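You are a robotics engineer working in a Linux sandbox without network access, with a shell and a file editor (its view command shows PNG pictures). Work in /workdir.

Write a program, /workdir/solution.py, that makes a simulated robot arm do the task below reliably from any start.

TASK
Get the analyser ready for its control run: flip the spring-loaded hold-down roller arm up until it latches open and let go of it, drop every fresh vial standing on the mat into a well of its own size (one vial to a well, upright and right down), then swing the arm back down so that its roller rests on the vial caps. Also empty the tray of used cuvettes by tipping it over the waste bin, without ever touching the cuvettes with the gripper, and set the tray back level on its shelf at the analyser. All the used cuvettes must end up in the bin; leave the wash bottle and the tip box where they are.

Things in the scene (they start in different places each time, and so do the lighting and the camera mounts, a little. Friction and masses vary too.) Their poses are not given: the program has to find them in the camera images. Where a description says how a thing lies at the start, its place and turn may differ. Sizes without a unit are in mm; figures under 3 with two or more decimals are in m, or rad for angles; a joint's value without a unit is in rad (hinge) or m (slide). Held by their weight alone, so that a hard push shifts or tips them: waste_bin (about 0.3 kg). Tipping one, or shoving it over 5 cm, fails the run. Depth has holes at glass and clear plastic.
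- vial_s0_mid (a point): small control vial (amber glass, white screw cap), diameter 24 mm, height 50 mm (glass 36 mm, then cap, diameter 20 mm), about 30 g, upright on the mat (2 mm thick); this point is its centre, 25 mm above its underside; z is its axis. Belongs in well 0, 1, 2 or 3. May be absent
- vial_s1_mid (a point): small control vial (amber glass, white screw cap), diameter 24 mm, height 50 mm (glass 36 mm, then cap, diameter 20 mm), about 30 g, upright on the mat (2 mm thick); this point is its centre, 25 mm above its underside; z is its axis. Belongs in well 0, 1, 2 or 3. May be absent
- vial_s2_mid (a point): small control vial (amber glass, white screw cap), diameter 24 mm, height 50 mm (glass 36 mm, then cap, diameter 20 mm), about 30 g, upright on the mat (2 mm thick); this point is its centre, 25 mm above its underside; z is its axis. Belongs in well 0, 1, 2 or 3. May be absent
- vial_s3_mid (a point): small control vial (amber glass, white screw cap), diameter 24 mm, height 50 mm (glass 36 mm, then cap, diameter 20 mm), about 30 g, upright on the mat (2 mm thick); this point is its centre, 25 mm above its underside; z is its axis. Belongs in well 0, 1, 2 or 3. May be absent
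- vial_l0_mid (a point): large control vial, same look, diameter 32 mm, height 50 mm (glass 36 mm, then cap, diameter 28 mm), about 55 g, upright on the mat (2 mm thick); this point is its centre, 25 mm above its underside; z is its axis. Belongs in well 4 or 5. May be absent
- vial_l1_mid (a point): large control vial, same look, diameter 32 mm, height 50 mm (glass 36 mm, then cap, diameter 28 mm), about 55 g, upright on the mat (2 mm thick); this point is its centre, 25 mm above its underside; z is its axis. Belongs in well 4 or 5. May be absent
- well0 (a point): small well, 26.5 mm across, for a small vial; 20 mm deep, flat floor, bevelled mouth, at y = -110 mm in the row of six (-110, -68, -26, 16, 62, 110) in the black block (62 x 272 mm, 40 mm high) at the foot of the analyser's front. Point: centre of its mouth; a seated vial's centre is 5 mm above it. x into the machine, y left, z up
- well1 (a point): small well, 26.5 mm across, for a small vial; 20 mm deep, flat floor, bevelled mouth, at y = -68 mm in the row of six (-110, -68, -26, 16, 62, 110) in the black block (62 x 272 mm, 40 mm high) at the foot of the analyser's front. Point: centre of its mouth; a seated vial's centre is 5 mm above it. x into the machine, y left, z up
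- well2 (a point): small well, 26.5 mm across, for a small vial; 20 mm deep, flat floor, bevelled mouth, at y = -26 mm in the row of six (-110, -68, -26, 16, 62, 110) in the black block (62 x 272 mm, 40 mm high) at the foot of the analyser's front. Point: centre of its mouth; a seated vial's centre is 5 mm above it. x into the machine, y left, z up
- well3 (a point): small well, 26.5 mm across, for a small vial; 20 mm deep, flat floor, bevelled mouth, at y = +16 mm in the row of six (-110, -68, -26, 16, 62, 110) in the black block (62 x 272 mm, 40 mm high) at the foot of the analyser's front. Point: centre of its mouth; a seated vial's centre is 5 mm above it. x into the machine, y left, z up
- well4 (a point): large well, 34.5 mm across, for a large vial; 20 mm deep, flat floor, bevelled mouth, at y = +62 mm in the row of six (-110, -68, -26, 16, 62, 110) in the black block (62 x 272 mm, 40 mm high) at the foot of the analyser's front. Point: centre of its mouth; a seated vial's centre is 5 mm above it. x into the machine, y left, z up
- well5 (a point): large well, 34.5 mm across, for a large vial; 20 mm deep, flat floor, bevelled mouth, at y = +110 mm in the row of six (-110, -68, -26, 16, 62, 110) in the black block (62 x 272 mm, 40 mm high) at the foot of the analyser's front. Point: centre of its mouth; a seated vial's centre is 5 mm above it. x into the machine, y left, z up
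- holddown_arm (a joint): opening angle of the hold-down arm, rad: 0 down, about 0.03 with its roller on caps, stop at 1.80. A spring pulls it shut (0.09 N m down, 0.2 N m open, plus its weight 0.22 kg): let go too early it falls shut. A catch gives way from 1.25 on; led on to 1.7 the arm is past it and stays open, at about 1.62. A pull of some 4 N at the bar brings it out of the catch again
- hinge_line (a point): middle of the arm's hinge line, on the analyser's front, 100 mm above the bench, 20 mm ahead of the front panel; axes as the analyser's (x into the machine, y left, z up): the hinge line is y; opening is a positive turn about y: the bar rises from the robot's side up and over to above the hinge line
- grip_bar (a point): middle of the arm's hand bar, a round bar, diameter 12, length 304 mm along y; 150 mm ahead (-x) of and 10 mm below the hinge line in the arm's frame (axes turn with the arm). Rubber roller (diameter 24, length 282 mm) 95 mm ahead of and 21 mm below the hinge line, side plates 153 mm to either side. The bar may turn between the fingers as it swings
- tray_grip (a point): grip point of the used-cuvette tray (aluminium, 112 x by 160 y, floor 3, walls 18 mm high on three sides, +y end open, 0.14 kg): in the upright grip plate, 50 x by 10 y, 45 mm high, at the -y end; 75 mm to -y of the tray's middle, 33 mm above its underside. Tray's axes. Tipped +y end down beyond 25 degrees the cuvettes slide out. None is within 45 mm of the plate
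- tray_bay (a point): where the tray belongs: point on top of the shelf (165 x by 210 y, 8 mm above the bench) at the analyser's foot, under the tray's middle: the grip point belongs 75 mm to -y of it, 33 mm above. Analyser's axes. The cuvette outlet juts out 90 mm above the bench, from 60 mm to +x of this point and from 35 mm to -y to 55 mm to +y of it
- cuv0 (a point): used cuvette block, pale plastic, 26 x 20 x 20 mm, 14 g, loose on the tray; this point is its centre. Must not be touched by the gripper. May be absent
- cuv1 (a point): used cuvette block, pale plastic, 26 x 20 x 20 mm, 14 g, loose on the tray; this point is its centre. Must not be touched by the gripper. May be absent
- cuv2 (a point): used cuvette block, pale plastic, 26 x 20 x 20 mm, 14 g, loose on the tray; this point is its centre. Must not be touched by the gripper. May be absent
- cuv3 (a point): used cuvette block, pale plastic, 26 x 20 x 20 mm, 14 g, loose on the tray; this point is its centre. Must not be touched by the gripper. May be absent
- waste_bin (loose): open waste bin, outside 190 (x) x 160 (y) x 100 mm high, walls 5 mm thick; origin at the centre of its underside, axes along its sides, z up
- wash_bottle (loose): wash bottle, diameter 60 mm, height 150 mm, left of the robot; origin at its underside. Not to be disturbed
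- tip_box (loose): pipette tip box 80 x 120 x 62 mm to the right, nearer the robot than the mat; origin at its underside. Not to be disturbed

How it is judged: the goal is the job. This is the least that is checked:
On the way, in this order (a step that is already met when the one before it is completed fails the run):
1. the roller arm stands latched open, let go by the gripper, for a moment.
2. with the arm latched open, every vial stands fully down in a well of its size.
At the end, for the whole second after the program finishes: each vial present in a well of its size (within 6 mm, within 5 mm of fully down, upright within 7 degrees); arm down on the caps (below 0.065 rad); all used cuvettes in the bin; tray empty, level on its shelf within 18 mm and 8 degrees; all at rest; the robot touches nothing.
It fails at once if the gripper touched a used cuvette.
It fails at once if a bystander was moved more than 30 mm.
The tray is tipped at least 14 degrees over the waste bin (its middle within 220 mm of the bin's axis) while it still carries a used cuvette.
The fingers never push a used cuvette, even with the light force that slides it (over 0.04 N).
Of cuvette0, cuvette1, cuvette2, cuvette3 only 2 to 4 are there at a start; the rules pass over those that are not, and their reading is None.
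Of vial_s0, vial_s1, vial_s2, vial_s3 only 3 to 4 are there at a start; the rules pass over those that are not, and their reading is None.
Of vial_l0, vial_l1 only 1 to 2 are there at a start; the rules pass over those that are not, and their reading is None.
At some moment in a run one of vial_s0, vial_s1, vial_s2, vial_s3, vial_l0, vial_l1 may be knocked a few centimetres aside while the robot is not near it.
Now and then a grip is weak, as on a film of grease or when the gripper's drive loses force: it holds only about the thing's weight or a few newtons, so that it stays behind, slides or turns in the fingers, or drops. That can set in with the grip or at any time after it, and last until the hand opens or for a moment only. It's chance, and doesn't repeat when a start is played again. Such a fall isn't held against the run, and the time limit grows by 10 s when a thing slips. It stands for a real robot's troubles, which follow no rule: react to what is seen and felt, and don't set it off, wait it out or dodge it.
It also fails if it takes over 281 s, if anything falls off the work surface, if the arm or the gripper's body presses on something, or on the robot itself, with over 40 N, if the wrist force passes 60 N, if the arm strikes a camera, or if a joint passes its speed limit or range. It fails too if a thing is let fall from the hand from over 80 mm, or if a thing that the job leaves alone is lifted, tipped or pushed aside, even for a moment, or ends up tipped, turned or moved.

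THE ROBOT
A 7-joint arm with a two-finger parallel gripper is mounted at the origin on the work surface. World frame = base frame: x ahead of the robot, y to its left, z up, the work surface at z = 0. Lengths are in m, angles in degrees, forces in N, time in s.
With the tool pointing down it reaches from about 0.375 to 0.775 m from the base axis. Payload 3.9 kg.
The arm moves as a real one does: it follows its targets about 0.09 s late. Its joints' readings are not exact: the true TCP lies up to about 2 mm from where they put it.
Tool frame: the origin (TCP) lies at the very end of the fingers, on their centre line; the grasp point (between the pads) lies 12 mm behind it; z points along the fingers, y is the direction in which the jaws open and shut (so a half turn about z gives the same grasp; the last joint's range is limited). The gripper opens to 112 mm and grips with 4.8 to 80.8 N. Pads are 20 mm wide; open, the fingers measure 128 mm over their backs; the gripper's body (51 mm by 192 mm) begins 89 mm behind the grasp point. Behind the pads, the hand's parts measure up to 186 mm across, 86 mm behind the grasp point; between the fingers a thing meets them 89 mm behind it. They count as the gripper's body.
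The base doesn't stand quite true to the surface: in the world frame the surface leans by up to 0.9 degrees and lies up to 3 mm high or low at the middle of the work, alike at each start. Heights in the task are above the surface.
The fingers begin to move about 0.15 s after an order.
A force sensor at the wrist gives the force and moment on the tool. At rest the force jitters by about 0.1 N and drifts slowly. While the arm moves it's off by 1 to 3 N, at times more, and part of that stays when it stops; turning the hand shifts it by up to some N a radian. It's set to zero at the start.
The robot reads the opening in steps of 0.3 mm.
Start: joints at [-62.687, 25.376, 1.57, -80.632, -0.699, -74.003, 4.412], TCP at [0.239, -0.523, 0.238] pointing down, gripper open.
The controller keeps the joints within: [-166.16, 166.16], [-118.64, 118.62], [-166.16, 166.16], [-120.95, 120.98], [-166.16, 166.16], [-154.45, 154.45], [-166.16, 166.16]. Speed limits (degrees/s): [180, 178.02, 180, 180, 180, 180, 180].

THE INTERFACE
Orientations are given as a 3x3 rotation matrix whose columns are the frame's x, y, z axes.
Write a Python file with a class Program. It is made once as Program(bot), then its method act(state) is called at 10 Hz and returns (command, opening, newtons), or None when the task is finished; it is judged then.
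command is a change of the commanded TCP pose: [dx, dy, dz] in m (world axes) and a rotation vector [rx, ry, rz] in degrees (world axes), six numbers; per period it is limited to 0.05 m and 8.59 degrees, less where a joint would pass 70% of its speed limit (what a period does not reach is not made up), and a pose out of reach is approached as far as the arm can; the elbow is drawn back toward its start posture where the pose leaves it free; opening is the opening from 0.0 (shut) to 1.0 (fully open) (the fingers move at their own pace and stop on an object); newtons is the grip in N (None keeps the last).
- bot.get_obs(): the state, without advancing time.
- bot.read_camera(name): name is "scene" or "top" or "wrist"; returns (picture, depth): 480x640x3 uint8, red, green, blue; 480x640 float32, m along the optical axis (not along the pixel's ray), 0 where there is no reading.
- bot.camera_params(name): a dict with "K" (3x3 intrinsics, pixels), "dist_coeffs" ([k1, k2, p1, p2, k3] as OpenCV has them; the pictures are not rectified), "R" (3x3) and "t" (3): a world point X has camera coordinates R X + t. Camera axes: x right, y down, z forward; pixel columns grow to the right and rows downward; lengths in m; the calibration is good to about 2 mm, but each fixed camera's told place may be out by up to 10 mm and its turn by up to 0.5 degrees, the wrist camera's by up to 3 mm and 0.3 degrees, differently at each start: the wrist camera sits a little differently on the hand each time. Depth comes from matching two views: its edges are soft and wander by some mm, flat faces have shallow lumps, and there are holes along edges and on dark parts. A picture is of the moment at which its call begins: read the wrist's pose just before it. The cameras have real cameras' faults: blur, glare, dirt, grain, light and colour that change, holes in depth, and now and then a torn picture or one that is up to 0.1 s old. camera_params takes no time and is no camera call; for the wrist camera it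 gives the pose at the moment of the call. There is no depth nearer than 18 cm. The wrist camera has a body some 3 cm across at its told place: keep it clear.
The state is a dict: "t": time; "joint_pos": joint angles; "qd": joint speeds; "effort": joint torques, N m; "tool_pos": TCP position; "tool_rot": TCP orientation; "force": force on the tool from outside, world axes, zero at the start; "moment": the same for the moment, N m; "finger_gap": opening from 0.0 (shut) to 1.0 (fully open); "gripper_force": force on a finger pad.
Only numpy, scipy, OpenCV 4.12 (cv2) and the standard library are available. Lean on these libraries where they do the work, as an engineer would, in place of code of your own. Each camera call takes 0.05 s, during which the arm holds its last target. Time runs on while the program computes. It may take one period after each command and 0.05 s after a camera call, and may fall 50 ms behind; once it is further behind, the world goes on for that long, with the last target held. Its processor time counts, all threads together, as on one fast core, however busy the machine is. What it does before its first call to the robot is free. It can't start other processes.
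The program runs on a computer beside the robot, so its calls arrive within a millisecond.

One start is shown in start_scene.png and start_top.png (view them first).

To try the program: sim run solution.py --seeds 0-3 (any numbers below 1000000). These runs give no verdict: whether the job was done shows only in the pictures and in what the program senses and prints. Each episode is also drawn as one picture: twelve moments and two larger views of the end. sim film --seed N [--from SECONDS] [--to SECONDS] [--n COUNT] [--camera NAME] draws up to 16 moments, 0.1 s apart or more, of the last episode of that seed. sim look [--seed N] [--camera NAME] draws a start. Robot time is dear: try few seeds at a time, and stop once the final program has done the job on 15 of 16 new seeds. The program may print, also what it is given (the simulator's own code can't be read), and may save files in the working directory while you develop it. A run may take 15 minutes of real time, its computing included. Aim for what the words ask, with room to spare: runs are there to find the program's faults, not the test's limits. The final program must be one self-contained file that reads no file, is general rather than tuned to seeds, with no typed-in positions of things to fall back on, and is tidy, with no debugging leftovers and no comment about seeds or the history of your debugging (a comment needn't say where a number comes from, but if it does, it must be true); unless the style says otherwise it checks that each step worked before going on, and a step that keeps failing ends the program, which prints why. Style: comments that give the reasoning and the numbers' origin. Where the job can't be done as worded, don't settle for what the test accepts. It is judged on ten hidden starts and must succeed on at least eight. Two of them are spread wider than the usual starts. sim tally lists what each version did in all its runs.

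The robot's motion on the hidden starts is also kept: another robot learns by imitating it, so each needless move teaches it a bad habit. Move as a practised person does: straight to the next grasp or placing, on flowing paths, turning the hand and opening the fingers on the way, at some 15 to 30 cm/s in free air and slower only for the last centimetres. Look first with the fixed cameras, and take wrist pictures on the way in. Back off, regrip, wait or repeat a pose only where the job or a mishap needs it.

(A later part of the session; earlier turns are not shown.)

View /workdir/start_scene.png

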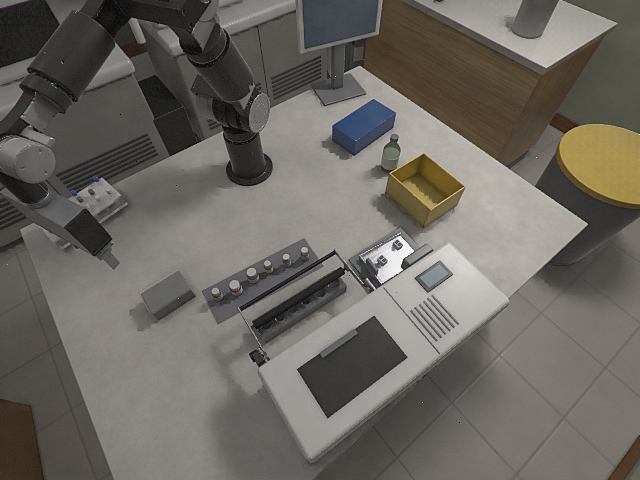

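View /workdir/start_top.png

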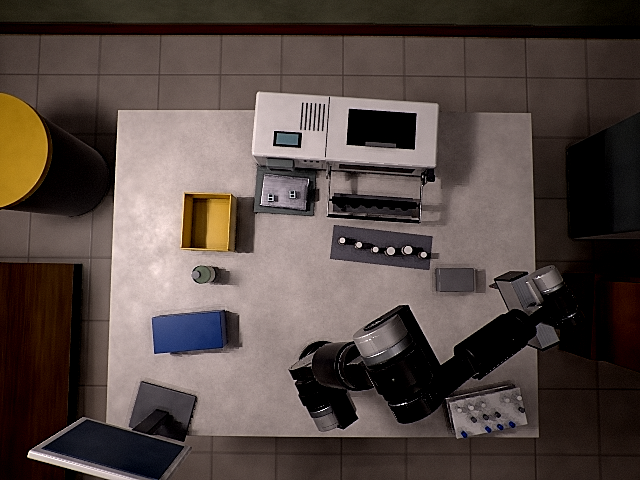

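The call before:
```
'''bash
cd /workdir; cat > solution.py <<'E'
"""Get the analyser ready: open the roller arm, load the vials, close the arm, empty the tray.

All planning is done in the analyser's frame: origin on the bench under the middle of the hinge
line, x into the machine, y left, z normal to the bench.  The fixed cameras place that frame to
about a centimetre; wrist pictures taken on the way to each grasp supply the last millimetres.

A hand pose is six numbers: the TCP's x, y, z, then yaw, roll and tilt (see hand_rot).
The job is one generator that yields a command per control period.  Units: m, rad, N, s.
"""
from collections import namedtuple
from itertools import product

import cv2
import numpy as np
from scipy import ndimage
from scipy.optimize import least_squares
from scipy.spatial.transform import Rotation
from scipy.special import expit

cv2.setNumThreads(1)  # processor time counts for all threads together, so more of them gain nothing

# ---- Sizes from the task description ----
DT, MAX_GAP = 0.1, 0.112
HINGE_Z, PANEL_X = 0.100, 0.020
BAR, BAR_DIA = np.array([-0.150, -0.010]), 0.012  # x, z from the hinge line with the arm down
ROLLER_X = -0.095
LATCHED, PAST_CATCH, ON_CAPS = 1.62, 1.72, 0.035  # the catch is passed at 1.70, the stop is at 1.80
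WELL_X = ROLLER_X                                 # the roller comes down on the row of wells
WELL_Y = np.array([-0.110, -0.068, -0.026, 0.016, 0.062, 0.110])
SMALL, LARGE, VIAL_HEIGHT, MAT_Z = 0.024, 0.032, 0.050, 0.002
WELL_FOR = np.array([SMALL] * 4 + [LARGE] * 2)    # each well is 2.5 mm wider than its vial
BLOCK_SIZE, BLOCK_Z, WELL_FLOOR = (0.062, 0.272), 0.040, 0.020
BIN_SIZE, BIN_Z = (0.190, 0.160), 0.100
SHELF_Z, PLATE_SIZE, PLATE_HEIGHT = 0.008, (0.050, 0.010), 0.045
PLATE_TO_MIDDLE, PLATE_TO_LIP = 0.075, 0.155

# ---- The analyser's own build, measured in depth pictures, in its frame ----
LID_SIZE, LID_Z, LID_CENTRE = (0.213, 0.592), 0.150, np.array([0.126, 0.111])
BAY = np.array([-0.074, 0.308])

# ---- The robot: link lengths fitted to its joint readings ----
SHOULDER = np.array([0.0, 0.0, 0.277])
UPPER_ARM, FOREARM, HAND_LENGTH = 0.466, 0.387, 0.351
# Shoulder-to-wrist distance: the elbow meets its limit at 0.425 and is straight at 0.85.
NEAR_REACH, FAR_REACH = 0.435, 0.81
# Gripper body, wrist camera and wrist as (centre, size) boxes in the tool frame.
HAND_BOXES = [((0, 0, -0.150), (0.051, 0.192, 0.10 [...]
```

    labels = ndimage.label(morph(mask, cv2.MORPH_DILATE, bridge))[0] * mask
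    groups = ndimage.value_indices(labels, ignore_value=0).values()
    return sorted((g for g in groups if len(g[0]) >= least), key=lambda g: -len(g[0]))


def fit_outline(xy, inside, distance, start, blurs):
    """Lay a known outline (a signed distance function) over points marked inside or outside.

    Single depth edges wander, but the whole outline averages that out.  Returns (x, y, yaw) and
    the share of the points near the outline that lie on its wrong side.
    """
    where = np.array(start, float)
    for blur in blurs:
        near = np.flatnonzero(np.abs(distance(placed(xy, where))) < 4 * blur)
        if len(near) < 30:
            return where, 1.0
        near = near[::len(near) // 2500 + 1]
        p, seen = xy[near], inside[near]
        fit = least_squares(lambda w: expit(-distance(placed(p, w)) / blur) - seen, where,
                            x_scale=[0.01, 0.01, 0.1], ftol=1e-4, max_nfev=8)
        where = fit.x
    return where, np.mean(np.abs(fit.fun) > 0.5)


def find_analyser(view):
    """The analyser's frame as a fixed camera sees it, from the only large flat top at LID_Z."""
    plane = view.set_frame(Frame()).bench_plane()
    if plane is None:
        return None
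    bench = Frame().levelled(plane)
    view.set_frame(bench)
    lid = tidy((np.abs(view.z - LID_Z) < 0.012) & (view.x > 0.3), 5)
    found = blobs(lid, 3000, bridge=7)
    if not found:
        return None
    xy, lid_xy = view.on_plane(LID_Z)[::2, ::2].reshape(-1, 2), view.points[found[0]][:, :2]
    centre, _, angle = cv2.minAreaRect(lid_xy)
    start = [*centre, np.radians((angle + 45) % 90 - 45)]
    where, misfit = fit_outline(xy, lid[::2, ::2].ravel(), lambda p: box_distance(p, LID_SIZE),
                                start, (0.008, 0.003))
    return bench.moved(*where).moved(*-LID_CENTRE, 0) if misfit < 0.25 else None


def find_bin(views):
    """(x, y, yaw) of the bin from its yellow walls, taken from all the views together."""
    walls = []
    for view in views:
        red, green, blue = np.moveaxis(cv2.blur(view.rgb, (3, 3)).astype(np.float32), -1, 0)
        yellow = (blue < 0.6 * np.minimum(red, green)) & (red > 0.8 * green)
        found = blobs(yellow & (view.z > 0.03) & (view.z < BIN_Z + 0.01), 200, bridge=9)
        walls += [view.points[pixels][::3, :2] for pixels in found[:1]]
    if not walls:
        return None
    xy = np.vstack(walls)
    centre = np.percentile(xy, [3, 97], axis=0).mean(axis=0)
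    mid_wall = np.subtract(BIN_SIZE, 0.005)
    best = min((least_squares(lambda w: box_distance(placed(xy, w), mid_wall), [*centre, yaw],
                              loss="soft_l1", f_scale=0.004, x_scale=[0.01, 0.01, 0.1], ftol=1e-3)
                for yaw in (-0.5, 0.0, 0.5, 1.5)), key=lambda fit: fit.cost)
    return best.x if np.median(np.abs(best.fun)) < 0.008 else None


def find_caps_from_afar(view):
    """Vials in a fixed camera, where a cap is a bright spot of 6 to 10 pixels at about its height."""
    grey = cv2.cvtColor(view.rgb, cv2.COLOR_RGB2GRAY)
    spot = cv2.GaussianBlur(grey.astype(np.float32), (0, 0), 1.8)
    xy = view.on_plane(MAT_Z + VIAL_HEIGHT)
    before_block = (xy[..., 0] > -0.42) & (xy[..., 0] < -0.13) & (np.abs(xy[..., 1] + 0.07) < 0.38)
    peaks = (spot == ndimage.maximum_filter(spot, 9)) & (spot > 1.25 * cv2.medianBlur(grey, 21)) & before_block
    vials = []
    for row, col in np.argwhere(peaks):
        z = view.z[row - 2:row + 3, col - 2:col + 3]
        if np.sum((z > 0.025) & (z < 0.065)) > max(3, 0.6 * np.isfinite(z).sum()):
            vials.append(Vial(np.array([*xy[row, col], MAT_Z + VIAL_HEIGHT / 2]), None))
    return vials


def find_clutter(views, vials):
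    """One point per 8 mm cube of what else stands on the bench: bin, bottle, tip box and so on."""
    p = np.vstack([view.points[tidy((view.z > 0.025) & (view.z < 0.17))] for view in views])
    at_analyser = box_distance(p[:, :2] - [0.04, LID_CENTRE[1]], (0.43, 0.64)) < 0
    keep = np.isfinite(p[:, 0]) & ~at_analyser & (p[:, 0] > -0.48)
    for vial in vials:
        keep &= np.linalg.norm(p[:, :2] - vial.centre[:2], axis=1) > 0.032
    return np.unique(np.round(p[keep] / 0.008), axis=0) * 0.008


def find_camera_error(view):
    """The wrist camera's shift on the hand, from where it sees the open fingers (tool frame).

    They must appear evenly to either side, with their front faces half a pad's width ahead.
    """
    tips = view.points[(view.z < 0.02) & (np.abs(np.abs(view.y) - 0.060) < 0.012)]
    left, right = tips[tips[:, 1] < 0], tips[tips[:, 1] > 0]
    if min(len(left), len(right)) < 100:
        return None
    return np.array([np.percentile(right[:, 0], 97) - 0.010,
                     np.mean([np.percentile(side[:, 1], [3, 97]) for side in (left, right)]), 0.0])


def find_bar(view):
    """Correction (x, 0, yaw) to the frame from the lowered arm's bar; None if the arm isn't down."""
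    p = view.points[(np.abs(view.z - (HINGE_Z + BAR[1] + 0.004)) < 0.012) & (np.abs(view.y) < 0.115)]
    # The roller's top is at this height too.  Counting each point again, moved by the
    # distance between the two, makes both vote for the bar.
    votes, edges = np.histogram(np.r_[p[:, 0], p[:, 0] + BAR[0] - ROLLER_X], 35, (BAR[0] - 0.035, BAR[0] + 0.035))
    x, slope = edges[np.argmax(ndimage.uniform_filter1d(votes, 7))] + 0.001, 0.0
    for band in (0.018, 0.011):
        bar = p[np.abs(p[:, 0] - x - slope * p[:, 1]) < band]
        if len(bar) < 300 or np.ptp(bar[:, 1]) < 0.06:
            return None
        slope, x = np.polyfit(bar[:, 1], bar[:, 0], 1)
    return np.array([x - BAR[0], 0.0, -slope])


def block_distance(xy):
    """Signed distance from the block's top face; the bevel makes each well look 2 mm wider."""
    p = xy - [WELL_X, 0]
    wells = (WELL_FOR + 0.0045) / 2 - np.hypot(p[:, :1], p[:, 1:] - WELL_Y)
    return np.maximum(box_distance(p, BLOCK_SIZE), wells.max(axis=1))


def find_block(view):
    """Correction (x, y, yaw) to the frame from the block and its wells; None if the roller is on it."""
    if np.sum((np.abs(view.x - WELL_X) < 0.03) & (np.abs(view.z - 0.09) < 0.015) & (np.abs(view.y) < 0.12)) > 1500:
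        return None
    xy = view.on_plane(BLOCK_Z)
    top = tidy(np.abs(view.z - BLOCK_Z) < 0.004)
    near = (np.abs(xy[..., 0] - WELL_X) < 0.055) & (np.abs(xy[..., 1]) < 0.175) & ~(view.z > BLOCK_Z + 0.006)
    if np.sum(top & near) < 3000:
        return None
    start = [*np.percentile(xy[top & near], [2, 98], axis=0).mean(axis=0) - [WELL_X, 0], 0]
    where, misfit = fit_outline(xy[near][::2], top[near][::2], block_distance, start, (0.003, 0.001))
    return where if misfit < 0.3 else None


def find_upright(view, base):
    """Vials standing at height base, from their caps (20 or 28 mm across).

    Glare punches depth holes in the white caps, so a circle is fitted to the corners of the
    remaining points' convex hull, which stay on the rim.
    """
    top = base + VIAL_HEIGHT
    vials = []
    for pixels in blobs(morph(np.abs(view.z - top) < 0.005, cv2.MORPH_OPEN, 3), 120, bridge=17):
        p = view.points[pixels]
        face = np.abs(p[:, 2] - np.median(p[:, 2])) < 0.0025
        hull = cv2.convexHull(p[face, :2] * 1000)  # in mm, as OpenCV's tolerances are made for pixels
        centre, radius = cv2.minEnclosingCircle(hull)
        if face.mean() < 0.7 or not 8.5 < radius < 17.5 or cv2.contourArea(hull) < 0.68 * np.pi * radius ** 2:
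            continue
        x, y, radius = least_squares(lambda c: np.linalg.norm(hull[:, 0] - c[:2], axis=1) - c[2],
                                     [*centre, radius], loss="cauchy", f_scale=0.5, ftol=1e-3).x / 1000
        vials.append(Vial(np.array([x, y, base + VIAL_HEIGHT / 2]), SMALL if radius < 0.0125 else LARGE))
    return vials


def vial_distance(p, vial):
    """Distance from the parts of a vial that have depth: label (7 to 28 mm up, as measured) and cap."""
    along = (p - vial.centre) @ vial.axis
    out = np.linalg.norm(p - vial.centre - along[:, None] * vial.axis, axis=1)
    label = np.hypot(out - vial.dia / 2, np.maximum(np.abs(along + 0.0075) - 0.0105, 0))
    cap = np.abs(box_distance(np.c_[out, along - 0.018], (vial.dia - 0.004, 0.014)))
    return np.minimum(label, cap)


def find_fallen(view, upright):
    """Vials lying or leaning on the bench or the block, by fitting their shape to what is left over."""
    on_block = (np.abs(view.x - WELL_X) < 0.037) & (np.abs(view.y) < 0.142)
    on_shelf = (view.x > BAY[0] - 0.075) & (view.y > BAY[1] - 0.110)
    mask = (view.z > np.where(on_block, BLOCK_Z + 0.006, 0.011)) & (view.z < 0.09) & (view.x < 0.012) & ~on_shelf
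    for vial in upright:
        mask &= np.hypot(view.x - np.float32(vial.centre[0]), view.y - np.float32(vial.centre[1])) > vial.dia / 2 + 0.005
    fallen = []
    for pixels in blobs(morph(mask, cv2.MORPH_OPEN, 3), 150, bridge=11):
        p = view.points[pixels][::len(pixels[0]) // 250 + 1].astype(float)
        middle = p.mean(axis=0)
        long_axis = np.linalg.svd(p - middle, full_matrices=False)[2][0]
        if not 0.025 < np.ptp(p @ long_axis) < 0.065:
            continue
        fits = []
        for dia, sign in product((SMALL, LARGE), (1, -1)):
            def model(w):
                return Vial(w[:3], dia, np.r_[np.cos(w[4]) * turn2(w[3])[:, 0], np.sin(w[4])])
            start = [*(middle - 0.4 * dia * UP), np.arctan2(sign * long_axis[1], sign * long_axis[0]), 0]
            fit = least_squares(lambda w: vial_distance(p, model(w)), start, loss="soft_l1", f_scale=0.001,
                                x_scale=[0.01] * 3 + [0.3] * 2, ftol=1e-3, max_nfev=25)
            fits.append((np.mean(np.minimum(fit.fun, 0.004)), model(fit.x)))
        misfit, vial = min(fits, key=lambda f: f[0])
        if misfit < 0.0013 and vial.centre[2] > 0.008:
            fallen.append(vial)
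    return fallen


def agreed(sightings):
    """Vials seen at one place in at least two pictures, which rules out a torn or stale one."""
    rest, vials = [vial for picture in sightings for vial in picture], []
    while rest:
        same = [np.linalg.norm(v.centre - rest[0].centre) < 0.004 and v.dia == rest[0].dia
                and v.axis @ rest[0].axis > 0.95 for v in rest]
        group = [v for v, s in zip(rest, same) if s]
        if len(group) > 1:
            vials.append(group[-1]._replace(centre=np.median([v.centre for v in group], axis=0)))
        rest = [v for v, s in zip(rest, same) if not s]
    return vials


def is_gone(view, vial):
    """True if the view shows bare bench straight through the place of the vial's upper end."""
    end = vial.centre + 0.02 * vial.axis
    z = view.z[::2, ::2][np.linalg.norm(view.on_plane(end[2])[::2, ::2] - end[:2], axis=-1) < 0.007]
    return len(z) > 10 and np.mean(z < 0.008) > 0.7


def find_tray(view, expected):
    """(x, y, yaw, underside height, loaded) of the tray, from its plate near expected = (x, y, yaw)."""
    near = np.hypot(view.x - np.float32(expected[0]), view.y - np.float32(expected[1])) < 0.11
    band = near & (view.z > PLATE_HEIGHT - 0.004) & (view.z < PLATE_HEIGHT + SHELF_Z + 0.007)
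    for pixels in blobs(morph(band, cv2.MORPH_OPEN, 3), 150, bridge=9):
        top = np.percentile(view.z[pixels], 70)
        face = view.points[pixels][view.z[pixels] > top - 0.003, :2]
        along = np.linalg.svd(face - face.mean(axis=0), full_matrices=False)[2][0]
        if not 0.035 < np.ptp(face @ along) < 0.062:
            continue
        yaw = (np.arctan2(along[1], along[0]) - expected[2] + np.pi / 2) % np.pi - np.pi / 2 + expected[2]
        xy = view.on_plane(top)
        around = np.linalg.norm(xy - face.mean(axis=0), axis=-1) < 0.04
        where, misfit = fit_outline(xy[around], tidy(np.abs(view.z - top) < 0.004)[around],
                                    lambda p: box_distance(p, PLATE_SIZE), [*face.mean(axis=0), yaw], (0.0015,))
        if misfit < 0.3:
            # A cuvette's top is 23 mm or more above the tray's underside; the walls lie outside this box.
            p = view.points[np.abs(view.z - (top - PLATE_HEIGHT + 0.023)) < 0.009]
            on_tray = box_distance(placed(p[:, :2], where) - [0, 0.09], (0.088, 0.13)) < 0
            return np.array([*where, top - PLATE_HEIGHT, on_tray.sum() > 150])
    return None


# ======================================== The robot ========================================

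class Program:
    def __init__(self, bot):
        self.bot = bot
        self.state = None
        self.rays = {}                   # per camera: each pixel's undistorted ray
        self.frame = Frame()
        self.camera_error = np.zeros(3)
        self.pos = self.rot = None       # the commanded pose, in the world
        self.speed = 0.0                 # of the last commanded step
        self.way_out = []                # legs that lead clear of the last release; the next move starts with them
        self.gap_order, self.grip = MAX_GAP, VIAL_GRIP
        self.bin = self.clutter = None
        self.loose = []                  # vials not yet in their wells
        self.spots = []                  # where vials stood at the start: level places to stand one up
        self.seated = set()              # numbers of the filled wells
        self.vial_count = 0
        self.well_offset = np.zeros(2)   # what insertions have shown the wells' measured place to be out by
        self.job = self.run()

    def act(self, state):
        self.state = state
        try:
            command = next(self.job, None)
        except Failure as why:
            self.note(f"stopped: {why}")
            return None
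        return None if command is None else (command, self.gap_order / MAX_GAP, self.grip.newtons)

    def note(self, text):
        print(f"{self.state['t']:5.1f} s  {text}")

    def run(self):
        self.pos, self.rot = self.state["tool_pos"], self.state["tool_rot"]
        self.survey()
        yield from self.open_arm()
        yield from self.load_vials()
        yield from self.close_arm()
        yield from self.empty_tray()
        self.note("done")

    # ---- Sensing ----

    @property
    def gap(self):
        return self.state["finger_gap"] * MAX_GAP

    @property
    def force(self):
        """Only changes over a short move mean anything: the reading shifts as the hand turns."""
        return self.state["force"] @ self.frame.rot

    @property
    def tcp(self):
        return self.frame.local(self.state["tool_pos"])

    @property
    def target(self):
        yaw, roll, pitch = Rotation.from_matrix(self.frame.rot.T @ self.rot @ DOWN).as_euler("ZXY")
        return pose(*self.frame.local(self.pos), yaw, roll, -pitch)

    def weak(self):
        return self.state["gripper_force"] < self.grip.least

    def picture(self, name):
        params = self.bot.camera_params(name)
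        rgb, depth = self.bot.read_camera(name)
        if name not in self.rays:
            grid = np.dstack(np.meshgrid(*(np.arange(n, dtype=np.float32) for n in depth.shape[::-1])))
            flat = cv2.undistortPoints(grid.reshape(-1, 1, 2), params["K"], params["dist_coeffs"])
            self.rays[name] = np.dstack([flat.reshape(grid.shape), np.ones_like(depth)])
        eye = -params["R"].T @ params["t"]
        if name == "wrist":
            eye = eye - self.state["tool_rot"] @ self.camera_error
        return View(rgb, depth, self.rays[name], params["R"], eye)

    def wrist_view(self):
        """A wrist picture, slid along the hand's axis until the bench is at z = 0.

        Pictures are taken while moving along that axis, so this also undoes the error of a stale one.
        """
        view = self.picture("wrist").set_frame(self.frame)
        z = view.z[::4, ::4]
        z = z[np.abs(z) < 0.016]
        if len(z) > 200:
            axis = hand_rot(self.target)[:, 2]
            view.shift(-axis * np.percentile(z, 30) / axis[2])  # the lower part: bench, not mat or shelf
        return view

    def measure_frame(self, find):
        """A correction to the frame from one wrist picture: bench plane, then what find reports."""
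        view = self.picture("wrist").set_frame(self.frame)
        plane = view.bench_plane()
        where = None if plane is None else find(view.set_frame(self.frame.levelled(plane)))
        return None if where is None else np.r_[plane, where]

    def refine_frame(self, corrections):
        best = np.median(corrections, axis=0)
        self.frame = self.frame.levelled(best[:3]).moved(*best[3:])

    def survey(self):
        """Find everything roughly, before moving.

        Each fixed camera's findings are taken relative to the analyser as that camera sees it,
        so that most of its mounting error cancels.
        """
        wrists = [self.picture("wrist") for _ in range(3)]
        hand = Frame(self.state["tool_rot"], self.state["tool_pos"])
        errors = [e for e in (find_camera_error(view.set_frame(hand)) for view in wrists) if e is not None]
        if errors:
            self.camera_error = np.median(errors, axis=0)
        for _ in range(TRIES):
            views = [self.picture(name) for name in ("top", "scene")]
            frames = [find_analyser(view) for view in views]
            views = [view.set_frame(frame) for view, frame in zip(views, frames) if frame]
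            self.bin = find_bin(views)
            self.loose = []
            for vial in (vial for view in views for vial in find_caps_from_afar(view)):
                if all(np.linalg.norm(vial.centre - other.centre) > 0.025 for other in self.loose):
                    self.loose.append(vial)
            if len(views) == 2 and self.bin is not None and 4 <= len(self.loose) <= 6:
                break
        if self.bin is None or not self.loose:
            raise Failure("the fixed cameras do not show the analyser, the bin and the vials")
        self.vial_count, self.spots = len(self.loose), [vial.centre[:2] for vial in self.loose]
        self.clutter = find_clutter(views, self.loose)
        planes = [p for p in (view.set_frame(Frame()).bench_plane() for view in wrists) if p is not None]
        bench = Frame().levelled(np.median(planes, axis=0)) if planes else Frame()
        self.frame = bench.moved(*np.mean([[*bench.local(f.origin)[:2], np.arctan2(f.rot[1, 0], f.rot[0, 0])]
                                           for f in frames if f], axis=0))
        self.note(f"found the analyser, the bin and {self.vial_count} vials")

    def strain(self, q):
        """0 for a pose the arm takes with ease; else how far (m) it is into a limit or a singularity."""
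        rot = self.frame.rot @ hand_rot(q)
        reach = self.frame.world(q[:3]) - HAND_LENGTH * rot[:, 2] - SHOULDER
        distance, bearing = np.linalg.norm(reach), np.arctan2(reach[1], reach[0])
        cosine = (distance ** 2 + FOREARM ** 2 - UPPER_ARM ** 2) / (2 * distance * FOREARM)
        pitch = np.arcsin(reach[2] / distance) - np.arccos(np.clip(cosine, -1, 1))
        forearm = np.r_[np.cos(pitch) * turn2(bearing)[:, 0], np.sin(pitch)]
        # The wrist must stay bent by 20 degrees, and the last joint some 25 degrees short of its end.
        awkward = max(0, 0.35 - np.arccos(np.clip(forearm @ rot[:, 2], -1, 1))) + max(0, abs(q[3] - bearing) - 2.45)
        return max(0, NEAR_REACH - distance, distance - FAR_REACH) + TURN_RADIUS * awkward

    # ---- Moving ----

    def step(self, q):
        if np.linalg.norm(self.force) > 48:  # the wrist's limit is 60 N
            raise Failure("the hand has run into something")
        pos, rot = self.frame.world(q[:3]), self.frame.rot @ hand_rot(q)
        shift, turn = pos - self.pos, Rotation.from_matrix(rot @ self.rot.T).as_rotvec()
        self.speed = np.hypot(np.linalg.norm(shift), TURN_RADIUS * np.linalg.norm(turn)) / DT
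        self.pos, self.rot = pos, rot
        yield np.r_[shift, np.degrees(turn)]

    def hold(self, periods):
        for _ in range(periods):
            yield from self.step(self.target)

    def move(self, *legs, end_speed=0.0, stop=None):
        """Follow the legs; returns False if stop() cut the move short."""
        legs, self.way_out = [*self.way_out, *legs], []
        for q in plan_path(self.target, legs, self.speed, end_speed):
            yield from self.step(q)
            if stop and stop():
                return False
        return True

    def settle(self, tolerance):
        """Wait, only if need be, until the TCP is within tolerance of its target in x and y.

        Joint friction leaves errors of 2 mm that the controller works off in about 0.4 s.  One that
        outlasts this means that a command was cut short, and the rest is ordered again.
        """
        goal = self.target
        for period in range(1, 11):
            if np.linalg.norm(self.tcp[:2] - goal[:2]) < tolerance:
                return
            if period == 6:
                self.pos, self.rot = self.state["tool_pos"], self.state["tool_rot"]
                yield from self.move(Leg(goal, NEAR))
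            yield from self.hold(1)

    def press(self, *legs, newtons=6.0):
        """Move down along the legs; on meeting something, take the pressure off and return False."""
        rest = self.force[2]
        if (yield from self.move(*legs, stop=lambda: self.force[2] - rest > newtons)):
            return True
        self.contact = self.force
        yield from self.step(at_height(self.target, self.tcp[2]))
        return False

    def look(self, q, measure, still=False):
        """Go to q and return what measure() made of three wrist pictures.

        Normally they are taken in passing, coming in along the hand's axis, and the next move
        carries on at that speed.  With still, the hand stops at q for them.
        """
        stride = 0.0 if still else LOOK_SPEED * DT
        first = backed_off(q, 2 * stride)
        if still:
            yield from self.move(Leg(q))
            yield from self.hold(2)
            yield from self.settle(0.003)
        else:
            yield from self.move(Leg(backed_off(first, 0.035), blend=0.025), Leg(first, NEAR), end_speed=LOOK_SPEED)
        results = [measure()]
        for strides_left in (1, 0):
            yield from self.step(backed_off(q, strides_left * stride))
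            results.append(measure())
        return [r for r in results if r is not None]

    def take(self, q, width, grip, gap):
        """Come in along the hand's axis with the fingers gap apart and grip something width wide."""
        self.gap_order, self.grip = gap, grip
        # Any sideways correction is made while the tips are still above the thing.
        above = backed_off(q, 0.05)
        aside = np.linalg.norm(np.cross(self.target[:3] - q[:3], hand_rot(q)[:, 2]))
        if not (yield from self.press(Leg(above, 0.2 if aside < 0.008 else 0.08, 0.015), Leg(q, NEAR), newtons=9)):
            return False
        for _ in range(TRIES):
            self.gap_order = 0.0
            for period in range(15):
                last = self.gap
                yield from self.hold(1)
                if period >= 2 and abs(self.gap - last) < 0.0005 or self.state["gripper_force"] > 0.9 * grip.newtons:
                    break
            if abs(self.gap - width) > 0.003:
                break
            if not self.weak():
                return True
            self.note("the grip is weak; gripping again")
            yield from self.let_go(width + 0.006)
        yield from self.let_go(gap)
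        return False

    def let_go(self, gap):
        self.gap_order = gap
        for _ in range(15):
            yield from self.hold(1)
            if self.gap > gap - 0.003:
                break

    # ---- The roller arm ----

    def swing(self, start, end, depths):
        """Lead the bar along its arc; False if it slips out.

        The upright hand lets the bar roll along a pad, 6 mm per radian, so the grip's depth is
        changed from depths[0] to depths[1] to match.  The hand yields to any pull along the arm
        above 4 N, which takes up what error is left in the hinge's place.
        """
        rest, give = self.rest, 0.0
        for u in (1 - np.cos(np.linspace(0, np.pi, 23)[1:])) / 2:  # 2.2 s, 18 cm/s at its fastest
            angle = start + u * (end - start)
            x, z = turn2(-angle) @ BAR / np.linalg.norm(BAR)
            pull = (self.force - rest) @ [x, 0, z]
            give += np.clip(0.0001 * (pull - np.clip(pull, -4, 4)), -0.001, 0.001)
            yield from self.step(bar_pose(angle, np.interp(u, (0, 1), depths)) + give * pose(x, 0, z))
            if self.gap < BAR_DIA / 2:
                self.note("the bar has slipped out")
                return False
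        return True

    def leave_bar(self, gap):
        """Let go, and plan to rise off the bar and draw back from where the open arm would stand."""
        yield from self.let_go(gap)
        above = raised(self.target, 0.045)
        self.way_out = [Leg(above, blend=0.015)]
        if above[0] > -0.07:
            self.way_out.append(Leg(pose(-0.09, 0, max(above[2], 0.275), above[3] + 0.6), blend=0.06))

    def open_arm(self):
        depths = (0.022, 0.014)
        grasp = bar_pose(0, depths[0])
        for attempt in range(TRIES):
            self.gap_order = 0.040
            found = yield from self.look(raised(grasp, 0.07), lambda: self.measure_frame(find_bar), still=attempt > 0)
            if found:
                self.refine_frame(found)
                self.rest = self.force
                swung = ((yield from self.take(grasp, BAR_DIA, BAR_GRIP, 0.040))
                         and (yield from self.swing(0, PAST_CATCH, depths)))
                yield from self.leave_bar(0.046)  # wide enough for the bar to sink back 15 mm into its catch
                if not swung:
                    continue
            # The wells lie open only if the arm has stayed up, so this look is also the check.
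            found = yield from self.look(pose(WELL_X - 0.05, 0, 0.16, tilt=TILT), lambda: self.measure_frame(find_block))
            if found:
                self.refine_frame(found)
                self.note("the arm is latched open")
                return
        raise Failure("the roller arm cannot be latched open")

    def close_arm(self):
        depths = (0.016, 0.016)
        grasp = bar_pose(LATCHED, depths[0])
        for _ in range(TRIES):
            # The hand turns only once its body is above the bar, and comes over it from the front.
            here = self.target
            yield from self.move(Leg(pose(here[0] - 0.02, here[1] * 0.8, max(here[2], 0.17), here[3], 0, here[5]), blend=0.06),
                                 Leg(pose(-0.075, here[1] * 0.3, 0.29, -0.9), blend=0.05),
                                 Leg(raised(grasp, 0.058)), end_speed=NEAR, stop=self.open_when_clear(0.046))
            self.rest = self.force
            swung = ((yield from self.take(grasp, BAR_DIA, BAR_GRIP, 0.046))
                     and (yield from self.swing(LATCHED, ON_CAPS, depths)))
            # A bar still between the pads at the end of the arc is proof that the arm is down.
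            swung = swung and abs(self.gap - BAR_DIA) < 0.003 and not self.weak()
            yield from self.leave_bar(0.036)
            if swung or (yield from self.look(raised(bar_pose(0, 0), 0.06), lambda: self.measure_frame(find_bar), still=True)):
                self.note("the arm is down")
                return
        raise Failure("the roller arm cannot be brought down")

    def open_when_clear(self, gap):
        """A hook for move that opens the fingers once they are above the seated vials."""
        def hook():
            if self.tcp[2] > WELL_FLOOR + VIAL_HEIGHT + 0.005:
                self.gap_order = gap
        return hook

    # ---- The vials ----

    def obstacles(self, vial):
        """Everything but this vial, as points."""
        seated = [Vial(np.array([WELL_X, WELL_Y[i], WELL_FLOOR + VIAL_HEIGHT / 2]), WELL_FOR[i]) for i in self.seated]
        others = [vial_points(v) for v in seated + self.loose if v is not vial]
        points = np.vstack([ANALYSER_POINTS, self.clutter, *others])
        return points[np.linalg.norm(points - vial.centre, axis=1) < 0.45]

    def upright_grasp(self, vial, margin, yaws=np.radians(np.arange(-120, 121, 5))):
        """The grasp on the glass that needs the least turn of the hand from its yaw at the wells.

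        Leaning back brings the wrist 6 cm nearer the base, too near for the closest vials; for
        those, and between close neighbours, the hand turns so as to lean sideways.
        """
        if vial.axis[2] < 0.98:
            return None
        points = self.obstacles(vial)
        grasps = [pose(*vial.centre, yaw, 0, TILT) for yaw in yaws]
        for q in sorted(grasps, key=lambda q: abs(q[3]) + 200 * self.strain(q)):
            if self.strain(q) < 0.02 and hand_clearance(q, (vial.dia or SMALL) + 0.010, points) > margin:
                return q
        return None

    def update_loose(self, seen, view):
        """Take in the vials just seen, and forget those whose place is now bare."""
        self.loose = seen + [old for old in self.loose
                             if all(np.linalg.norm(old.centre - v.centre) > 0.020 for v in seen) and not is_gone(view, old)]

    def load_vials(self):
        dropped = False
        for _ in range(len(WELL_Y) + 3 * TRIES):
            if not self.loose and len(self.seated) < self.vial_count:
                yield from self.search(self.spots[0])
            if not self.loose:
                break
            # Fallen vials first, as they may roll away or lie across a well; then the nearest.
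            order = sorted(self.loose, key=lambda v: (v.axis[2] > 0.98, np.linalg.norm(v.centre - self.tcp)))
            for margin, vial in product((0.0015, -0.002), order):
                grasp = self.upright_grasp(vial, margin)
                rescue = self.plan_rescue(vial, margin) if grasp is None and vial.dia else None
                if grasp is not None or rescue:
                    break
            else:
                raise Failure("the remaining vials lie where the hand cannot get at them")
            in_order = yield from (self.rescue(vial, *rescue) if rescue else self.load_vial(vial, grasp, margin))
            if not in_order:
                dropped = True
                yield from self.search(self.tcp[:2])
        sizes = list(WELL_FOR[list(self.seated)])
        # A shortfall with nothing dropped and nothing more to be found was a miscount from afar.
        if self.loose or sizes.count(SMALL) < 3 or LARGE not in sizes or dropped and len(sizes) < self.vial_count:
            raise Failure(f"only {len(sizes)} of {self.vial_count} vials could be put in their wells")

    def load_vial(self, vial, grasp, margin):
        """One try at one vial.  Returns False if it got away and has to be looked for."""
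        self.gap_order = min(self.gap_order, 0.046)
        for still in (False, True):
            views = []

            def measure():
                views.append(self.wrist_view())
                return find_upright(views[-1], vial.centre[2] - VIAL_HEIGHT / 2)

            # From 100 mm out the cap is in front of the fingers and clear of their shadow in the depth.
            self.gap_order = self.gap_order if self.way_out else LARGE + 0.010
            seen = agreed((yield from self.look(backed_off(grasp, 0.10), measure, still)))
            self.update_loose(seen, views[-1])
            if not any(v is vial for v in self.loose):
                break
        else:
            self.note("no upright vial where one should be")
            self.loose = [v for v in self.loose if v is not vial]
            yield from self.search(vial.centre[:2])
            return True
        self.vial_count = min(max(self.vial_count, len(self.seated) + len(seen)), len(WELL_Y))
        # A vial that was knocked a little way can still be taken on this approach.
        nearby = [v for v in seen if np.linalg.norm(v.centre - vial.centre) < 0.045]
        if not nearby:
            self.note("a vial has been moved")
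            return True
        vial = min(nearby, key=lambda v: np.linalg.norm(v.centre - grasp[:3]))
        grasp = self.upright_grasp(vial, min(margin, 0), [grasp[3]])
        if grasp is None:
            return True
        free = [i for i in np.flatnonzero(WELL_FOR == vial.dia) if i not in self.seated]
        if not free:
            raise Failure("there is no free well of this vial's size")
        well = min(free, key=lambda i: abs(WELL_Y[i] - vial.centre[1]))

        if not (yield from self.take(grasp, vial.dia, VIAL_GRIP, vial.dia + 0.010)):
            self.note("missed the vial")
            self.way_out = [Leg(backed_off(grasp, 0.08))]
            return True
        # The jaws centre the vial between them; along the pads it stays where it stood.
        ahead = (vial.centre - self.tcp)[:2] @ turn2(grasp[3])[:, 0]
        seat = pose(WELL_X - ahead, WELL_Y[well], WELL_FLOOR + VIAL_HEIGHT / 2 + 0.001, tilt=TILT)
        seat[:2] += self.well_offset

        def lost():
            return self.gap < vial.dia - 0.007  # less than its cap

        def slipping():  # on the way up there is still time to put it back
            return lost() or self.weak() and np.linalg.norm(self.target[:2] - grasp[:2]) < 0.008

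        carried = yield from self.move(Leg(at_height(grasp, max(CARRY_Z, grasp[2] + 0.04))), Leg(at_height(seat, CARRY_Z)),
                                       Leg(raised(seat, 0.042), NEAR), end_speed=0.08, stop=slipping)
        if carried and (yield from self.insert(seat, vial.dia, lost)):
            self.loose = [v for v in self.loose if v is not vial]
            self.seated.add(well)
            self.note(f"vial in well {well}")
            yield from self.let_go(vial.dia + 0.008)
            self.way_out = [Leg(backed_off(seat, 0.11), blend=0.06)]
            return True
        if not lost():
            self.note("putting the vial back to take it afresh")
            if carried:
                yield from self.move(Leg(at_height(seat, CARRY_Z)), Leg(at_height(grasp, CARRY_Z)),
                                     Leg(raised(grasp, 0.03), NEAR), end_speed=SLOW, stop=lost)
            if not lost():
                yield from self.press(Leg(grasp, 0.08))
        # Lost before the tips had risen past its cap, it has only stayed behind.
        in_place = np.linalg.norm(self.tcp - grasp[:3]) < 0.04 or not lost()
        self.note("the vial stayed behind" if in_place else "the vial has dropped")
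        yield from self.let_go(vial.dia + 0.010)
        self.way_out = [Leg(at_height(self.target, max(self.target[2], 0.10)))]
        if not in_place:
            self.loose = [v for v in self.loose if v is not vial]
        return in_place

    def insert(self, seat, dia, lost):
        """Lower the held vial into its well; True once it is felt to be deep enough to let go.

        The mouth is 19 mm above the seat, and there is 1.25 mm of play.  A vial that meets the
        bevel is pushed towards the middle, and the hand goes the way of that push.
        """
        rest = self.force
        for _ in range(TRIES + 1):
            # Fingers closed down to the cap mean that the vial has slid, and hangs up to 24 mm lower.
            slid = 0.024 if self.gap < dia - 0.0025 else 0.0
            if (yield from self.press(Leg(raised(seat, 0.032 + slid), 0.08), Leg(raised(seat, 0.023 + slid), SLOW),
                                      end_speed=SLOW)):
                yield from self.settle(0.0009)
                yield from self.press(Leg(seat, SLOW))
            if lost():
                return False
            push = (self.felt - rest)[:2]
            nudge = 0.001 * push / max(np.linalg.norm(push), 2.0)
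            if self.target[2] < seat[2] + 0.012 + 0.6 * slid:
                if np.linalg.norm(push) > 3:
                    self.well_offset += 0.6 * nudge
                return True
            self.note("the vial has caught on the well's mouth")
            seat = seat + pose(*1.3 * nudge, 0)
            self.well_offset += 0.6 * nudge
            yield from self.move(Leg(raised(seat, 0.028 + slid), 0.08))
            rest = self.force
        return False

    def search(self, xy):
        """Look over the bench, first round xy, until every vial is accounted for."""
        def measure():
            views.append(self.wrist_view())
            upright = [v for base in (MAT_Z, WELL_FLOOR, BLOCK_Z) for v in find_upright(views[-1], base)
                       if (base != MAT_Z) == (box_distance(v.centre[:2] - [WELL_X, 0], BLOCK_SIZE) < 0)]
            return upright + find_fallen(views[-1], upright)

        # From 25 cm up the camera takes in 30 cm ahead of the hand and 30 cm to either side.
        side = np.clip(xy[1], -0.25, 0.1)
        for x, y, z, tilt in ((-0.27, side, 0.25, TILT), (-0.15, side, 0.20, TILT), (-0.27, -0.25, 0.25, TILT),
                              (-0.27, 0.15, 0.25, TILT), (-0.34, side, 0.30, -TILT)):
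            views = []
            seen = agreed((yield from self.look(pose(x, y, z, tilt=tilt), measure, still=True)))
            strays = []
            for vial in seen:
                well = np.argmin(np.abs(WELL_Y - vial.centre[1]))
                home = [WELL_X, WELL_Y[well], WELL_FLOOR + VIAL_HEIGHT / 2]
                in_well = np.linalg.norm(vial.centre - home) < 0.007
                if in_well and vial.dia == WELL_FOR[well] and vial.axis[2] > 0.98:
                    self.seated.add(well)
                elif not (in_well and well in self.seated):
                    strays.append(vial)
            self.update_loose(strays, views[-1])
            self.note(f"{len(self.seated)} vials seated, {len(self.loose)} loose, "
                      f"{sum(v.axis[2] < 0.98 for v in self.loose)} of them fallen")
            if len(self.seated) + len(self.loose) >= self.vial_count:
                return

    def rescue_grasps(self, vial):
        """Ways to take a vial that the usual grasp cannot, best first, as (grasp, width, pitch).

        pitch is the turn about the jaws' axis before setting it down.  A hand that leans 40 degrees
        towards the cap can stand a lying vial up and then leans 50 degrees the other way.  Where
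        there is no room for that, the vial is just moved into the open, if need be held end to end.
        """
        azimuth = np.arctan2(vial.axis[1], vial.axis[0])
        standing = vial.axis[2] > 0.98
        floor = vial.centre[2] - (VIAL_HEIGHT / 2 * abs(vial.axis[2]) + vial.dia / 2 * np.hypot(*vial.axis[:2]))
        turns = np.arange(12) * np.pi / 6 if standing else np.arange(4) * np.pi / 2
        options = []
        for turn, tilt in product(turns, np.radians([-48, -40, -25, -10, 0, 10, 25, 40, 48])):
            yaw = (azimuth + turn + np.pi) % (2 * np.pi) - np.pi
            q = pose(*(vial.centre - 0.002 * vial.axis), yaw, 0, tilt)
            # The tips go up to 8 mm past the axis, but a pad's corner stays 3 mm off the floor.
            q = backed_off(q, -min(0.008, (q[2] - floor - 0.003 - 0.010 * abs(np.sin(tilt))) / np.cos(tilt)))
            elevation = np.arctan2(vial.axis[2], vial.axis[:2] @ turn2(yaw)[:, 0])
            to_upright = (np.pi / 2 - elevation + np.pi) % (2 * np.pi) - np.pi
            if not standing and abs(np.sin(turn)) > 0.5:
                options.append((4 + abs(tilt), q + pose(*0.002 * vial.axis), VIAL_HEIGHT, 0.0))
            elif abs(tilt + to_upright) < np.radians(56):
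                options.append((max(abs(tilt), abs(tilt + to_upright)) + 0.2 * (tilt + to_upright < 0), q, vial.dia, to_upright))
            else:
                options.append((2 + abs(tilt), q, vial.dia, 0.0))
        return [option[1:] for option in sorted(options, key=lambda o: o[0] + 0.1 * abs(o[1][3]))]

    def plan_rescue(self, vial, margin):
        """A grasp and a free spot on the mat such that hand and arm are clear all the way, or None."""
        points = self.obstacles(vial)

        def clear(poses, width, strain):
            return (all(self.strain(q) <= strain for q in poses)
                    and all(hand_clearance(q, width + 0.012, points) > margin for q in poses))

        spots = [s for s in self.spots if np.min(np.linalg.norm(points[:, :2] - s, axis=1)) > 0.032]
        for grasp, width, pitch in self.rescue_grasps(vial):
            lifted = at_height(grasp, CARRY_Z + 0.01)
            if not clear([grasp, lifted, backed_off(grasp, 0.07)], width, 0.01):
                continue
            in_hand = hand_rot(grasp).T @ np.c_[vial.centre - grasp[:3], vial.axis]
            ends = [pose(*spot, 0, yaw, 0, grasp[5] + pitch) for spot in spots for yaw in np.radians(np.arange(-120, 121, 30))]
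            for end in sorted(ends, key=lambda q: np.linalg.norm(q[:2] - grasp[:2]) + TURN_RADIUS * abs(q[3] - grasp[3])):
                offset, axis = (hand_rot(end) @ in_hand).T
                height = MAT_Z + VIAL_HEIGHT / 2 * abs(axis[2]) + vial.dia / 2 * np.hypot(*axis[:2])
                end = end + pose(*(height * UP - offset))
                if clear([end, backed_off(end, 0.07)], width, 0.0) and clear(np.linspace(lifted, at_height(end, lifted[2]), 6), width, 0.04):
                    return grasp, width, end, Vial(end[:3] + offset, vial.dia, axis)
        return None

    def rescue(self, vial, grasp, width, end, result):
        """Carry out plan_rescue's plan.  Returns False unless the vial is then known to stand on the mat."""
        self.note("picking up a stray vial")
        self.loose = [v for v in self.loose if v is not vial]
        self.gap_order = width + 0.012
        approach = backed_off(grasp, 0.08)
        yield from self.move(Leg(at_height(approach, max(approach[2] + 0.03, 0.15))), Leg(approach, 0.2))
        yield from self.settle(0.002)
        held = ((yield from self.take(grasp, width, VIAL_GRIP, width + 0.012))
                and (yield from self.move(Leg(at_height(grasp, CARRY_Z + 0.01), 0.2), Leg(at_height(end, CARRY_Z + 0.01), 0.2),
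                                          Leg(raised(end, 0.015), NEAR), stop=lambda: self.gap < vial.dia - 0.007)))
        if held:
            yield from self.settle(0.003)
            yield from self.press(Leg(raised(end, -0.002), 0.025), newtons=3)
        yield from self.let_go(width + 0.012)
        away = backed_off(self.target, 0.07)
        self.way_out = [Leg(away, 0.15), Leg(raised(away, 0.07))]
        if held and result.axis[2] > 0.98:
            self.loose.append(Vial(result.centre, vial.dia))
            return True
        return False

    # ---- The tray ----

    def plan_tipping(self, start):
        """Poses that tip the tray about its lip, which stays 30 mm short of the bin's middle.

        Cuvettes leave the lip at some 0.5 m/s and land 5 cm on, well inside the far wall.  The tray
        is turned only as far as the arm's reach needs, and carried high only past the wash bottle.
        """
        tall = np.vstack([self.clutter, ANALYSER_POINTS])
        tall = tall[(tall[:, 2] > BIN_Z + 0.018) & (tall[:, 1] > BAY[1] - 0.1)]

        def tipping(yaw, height):
            poses = []
            for angle, z in np.linspace((0, height), (TIP_ANGLE, BIN_Z + 0.010), 5):
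                lip = Rotation.from_euler("ZX", [yaw, -angle]).apply([0, PLATE_TO_LIP, -TRAY_GRIP_Z])
                poses.append(pose(*(np.r_[self.bin[:2] - turn2(yaw) @ [0, 0.030], z] - lip), yaw, -angle, TILT))
            return poses

        def room(q):
            p = Rotation.from_euler("ZX", q[3:5]).apply(tall - q[:3], inverse=True)
            return min(box_distance(p - [0, PLATE_TO_MIDDLE, 0], (0.112, 0.160, 0.030)).min(), hand_clearance(q, 0.010, tall))

        options = sorted(product(np.radians(np.arange(-30, 91, 10)), (BIN_Z + 0.022, 0.175)),
                         key=lambda o: abs(o[0]) + 10 * o[1] + 200 * self.strain(tipping(*o)[-1]))
        for poses in (tipping(*option) for option in options):
            if all(room(q) > 0.008 for q in [*np.linspace(at_height(start, poses[0][2]), poses[0], 6), *poses]):
                return poses
        raise Failure("there is no room to tip the tray over the bin")

    def tip_out(self, grasp, lost):
        """Lift the tray out from under the outlet and tip it; False if the grip fails on the way."""
        drawn = grasp.copy()
        drawn[0] = min(grasp[0], BAY[0] - 0.035)
        poses = self.plan_tipping(drawn)
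        # While the tray is still low, a weak grip is reason to put it down; after that the bin is as near.
        lifted = yield from self.move(
            Leg(raised(grasp, 0.02), NEAR, 0.015), Leg(at_height(drawn, 0.07), 0.2), Leg(at_height(drawn, poses[0][2] + 0.005), 0.2, 0.02),
            Leg(poses[0], 0.24), *(Leg(q, 0.14) for q in poses[1:]),
            stop=lambda: lost() or self.weak() and self.target[2] < 0.11)
        if lifted:
            yield from self.hold(5)  # at TIP_ANGLE a cuvette needs about 0.35 s for the tray's length
            self.way_out = [Leg(raised(poses[2], 0.01))]
        return lifted

    def set_down(self, home, lost):
        """Bring the tray down in front of the outlet and in under it, and land it by touch."""
        here = self.target
        front = home - pose(0.035, 0, 0)
        legs = [Leg(at_height(front, max(here[2] - 0.05, 0.15)), blend=0.025)] if here[2] > 0.115 else []
        legs += [Leg(at_height(front, 0.08))] if here[2] > 0.08 else []
        legs += [Leg(raised(home, 0.025), 0.15, 0.015)] if here[2] > home[2] + 0.025 else []
        if not legs or (yield from self.move(*legs, end_speed=0.08, stop=lost)):
            yield from self.press(Leg(at_height(home, min(here[2], home[2] + 0.008)), 0.08), Leg(raised(home, -0.001), SLOW), newtons=5)

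    def empty_tray(self):
        def lost():
            return self.gap < PLATE_SIZE[1] / 2

        home = pose(BAY[0], BAY[1] - PLATE_TO_MIDDLE, SHELF_Z + TRAY_GRIP_Z, tilt=TILT)
        expected, tipped = home, False
        self.way_out.append(Leg(raised(self.target, 0.10), blend=0.06))
        for attempt in range(TRIES + 2):
            found = yield from self.look(backed_off(expected, 0.125), lambda: find_tray(self.wrist_view(), expected[[0, 1, 3]]),
                                         still=attempt > 0)
            if not found:
                expected = expected + pose(-0.01, 0, 0.02)  # another angle, in case of glare or a longer fall
                continue
            x, y, yaw, z, loaded = np.median(found, axis=0)
            grasp = pose(x, y, z + TRAY_GRIP_Z, yaw, 0, TILT)
            middle = grasp[:2] + turn2(yaw) @ [0, PLATE_TO_MIDDLE]
            to_empty = loaded or not tipped
            if not to_empty and np.linalg.norm(middle - BAY) < 0.012 and abs(yaw) < 0.1 and abs(z - SHELF_Z) < 0.005:
                self.note("the tray is empty and back on its shelf")
                return
            # 28 mm of opening keeps the inner finger 23 mm from the plate; no cuvette is within 45 mm.
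            if (yield from self.take(grasp, PLATE_SIZE[1], TRAY_GRIP, 0.028)):
                if to_empty:
                    tipped = (yield from self.tip_out(grasp, lost)) or tipped
                elif np.linalg.norm(grasp[:2] - home[:2]) > 0.04:
                    yield from self.move(Leg(at_height(grasp, 0.14)), stop=lost)
                else:
                    yield from self.move(Leg(raised(grasp, 0.012), NEAR), stop=lost)
                if not lost():
                    yield from self.set_down(home, lost)
            if lost():
                self.note("the tray has slipped out")
            expected = pose(*self.tcp[:2], home[2], self.target[3], 0, TILT)
            self.way_out = []
            yield from self.let_go(0.028)
        raise Failure("the tray could not be emptied and put back")
E
python3 - <<'E'
s=open('/workdir/solution.py').read()
old=s[s.index("    def press(self"):s.index("    def look(self")]
new='''    def press(self, *legs, newtons=6.0, end_speed=0.0):
        """Move down along the legs; on meeting something, take the pressure off and return False."""
        rest = self.force[2]
        arrived = yield from self.move(*legs, end_speed=end_speed, stop=lambda: self.force[2] - rest > newtons)
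        self.felt = self.force
        if not arrived:
            yield from self.step(at_height(self.target, self.tcp[2]))
        return arrived

'''
s=s.replace(old,new)
s=s.replace("        self.way_out = []                # legs","        self.felt = None                 # the force at the end of the last press\n        self.way_out = []                # legs")
s=s.replace("rest, give = self.rest, 0.0","rest, give = self.felt, 0.0").replace("                self.rest = self.force\n","").replace("            self.rest = self.force\n","")
s=s.replace("        self.gap_order = min(self.gap_order, 0.046)\n","").replace("            self.gap_order = self.gap_order if self.way_out else LARGE + 0.010\n","")
open('/workdir/solution.py','w').write(s)
E
cat > t1.py <<'E'
import pickle,time,numpy as np,solution as S
from L import *
class Bot:
    def __init__(s,c):s.c=c;s.i=0
    def camera_params(s,n):return s.c[n+'_p']
    def read_camera(s,n):s.i+=1;return s.c[n][s.i%3]
for i in range(8):
    c=pickle.load(open(f'd/c{i}.pkl','rb'));p=S.Program(Bot(c));p.state=c['st'];t=time.process_time();p.survey();print(time.process_time()-t,p.bot.i,len(p.clutter),p.bin,p.camera_error)
    print([ [len(S.find_caps_from_afar((v:=p.picture(n)).set_frame(S.find_analyser(v)))) for k in range(3)] for n in('top','scene')])
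    t=time.process_time();print([None if (g:=p.upright_grasp(v,.0015)) is None else round(np.degrees(g[3])) for v in p.loose],time.process_time()-t)
    t=time.process_time();q=p.plan_tipping(S.pose(-.109,.233,.02,tilt=S.TILT));print(q[0],time.process_time()-t)
D=load(6);P=[p for p in D['pics'] if p['name']=='wrist']
for i in (7,11,17,20,23):
    v=P[i]['v'];t=time.process_time();u=S.find_upright(v,.002);t1=time.process_time();f=S.find_fallen(v,u);print(i,t1-t,time.process_time()-t1,[(x.centre,x.dia) for x in u],f)
for i in(-5,-4,-3,-1):
    t=time.process_time();print(S.find_tray(P[i]['v'],[-.074,.233,0]),time.process_time()-t)
E
python3 t1.py
```

```text
Traceback (most recent call last):
  File "/workdir/t1.py", line 8, in <module>
    c=pickle.load(open(f'd/c{i}.pkl','rb'));p=S.Program(Bot(c));p.state=c['st'];t=time.process_time();p.survey();print(time.process_time()-t,p.bot.i,len(p.clutter),p.bin,p.camera_error)
                                                                                                      ~~~~~~~~^^
  File "/workdir/solution.py", line 611, in survey
    frames = [find_analyser(view) for view in views]
              ~~~~~~~~~~~~~^^^^^^
  File "/workdir/solution.py", line 295, in find_analyser
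    centre, _, angle = cv2.minAreaRect(lid_xy)
                       ~~~~~~~~~~~~~~~^^^^^^^^
cv2.error: OpenCV(4.12.0) /io/opencv/modules/imgproc/src/convhull.cpp:143: error: (-215:Assertion failed) total >= 0 && (depth == CV_32F || depth == CV_32S) in function 'convexHull'
```

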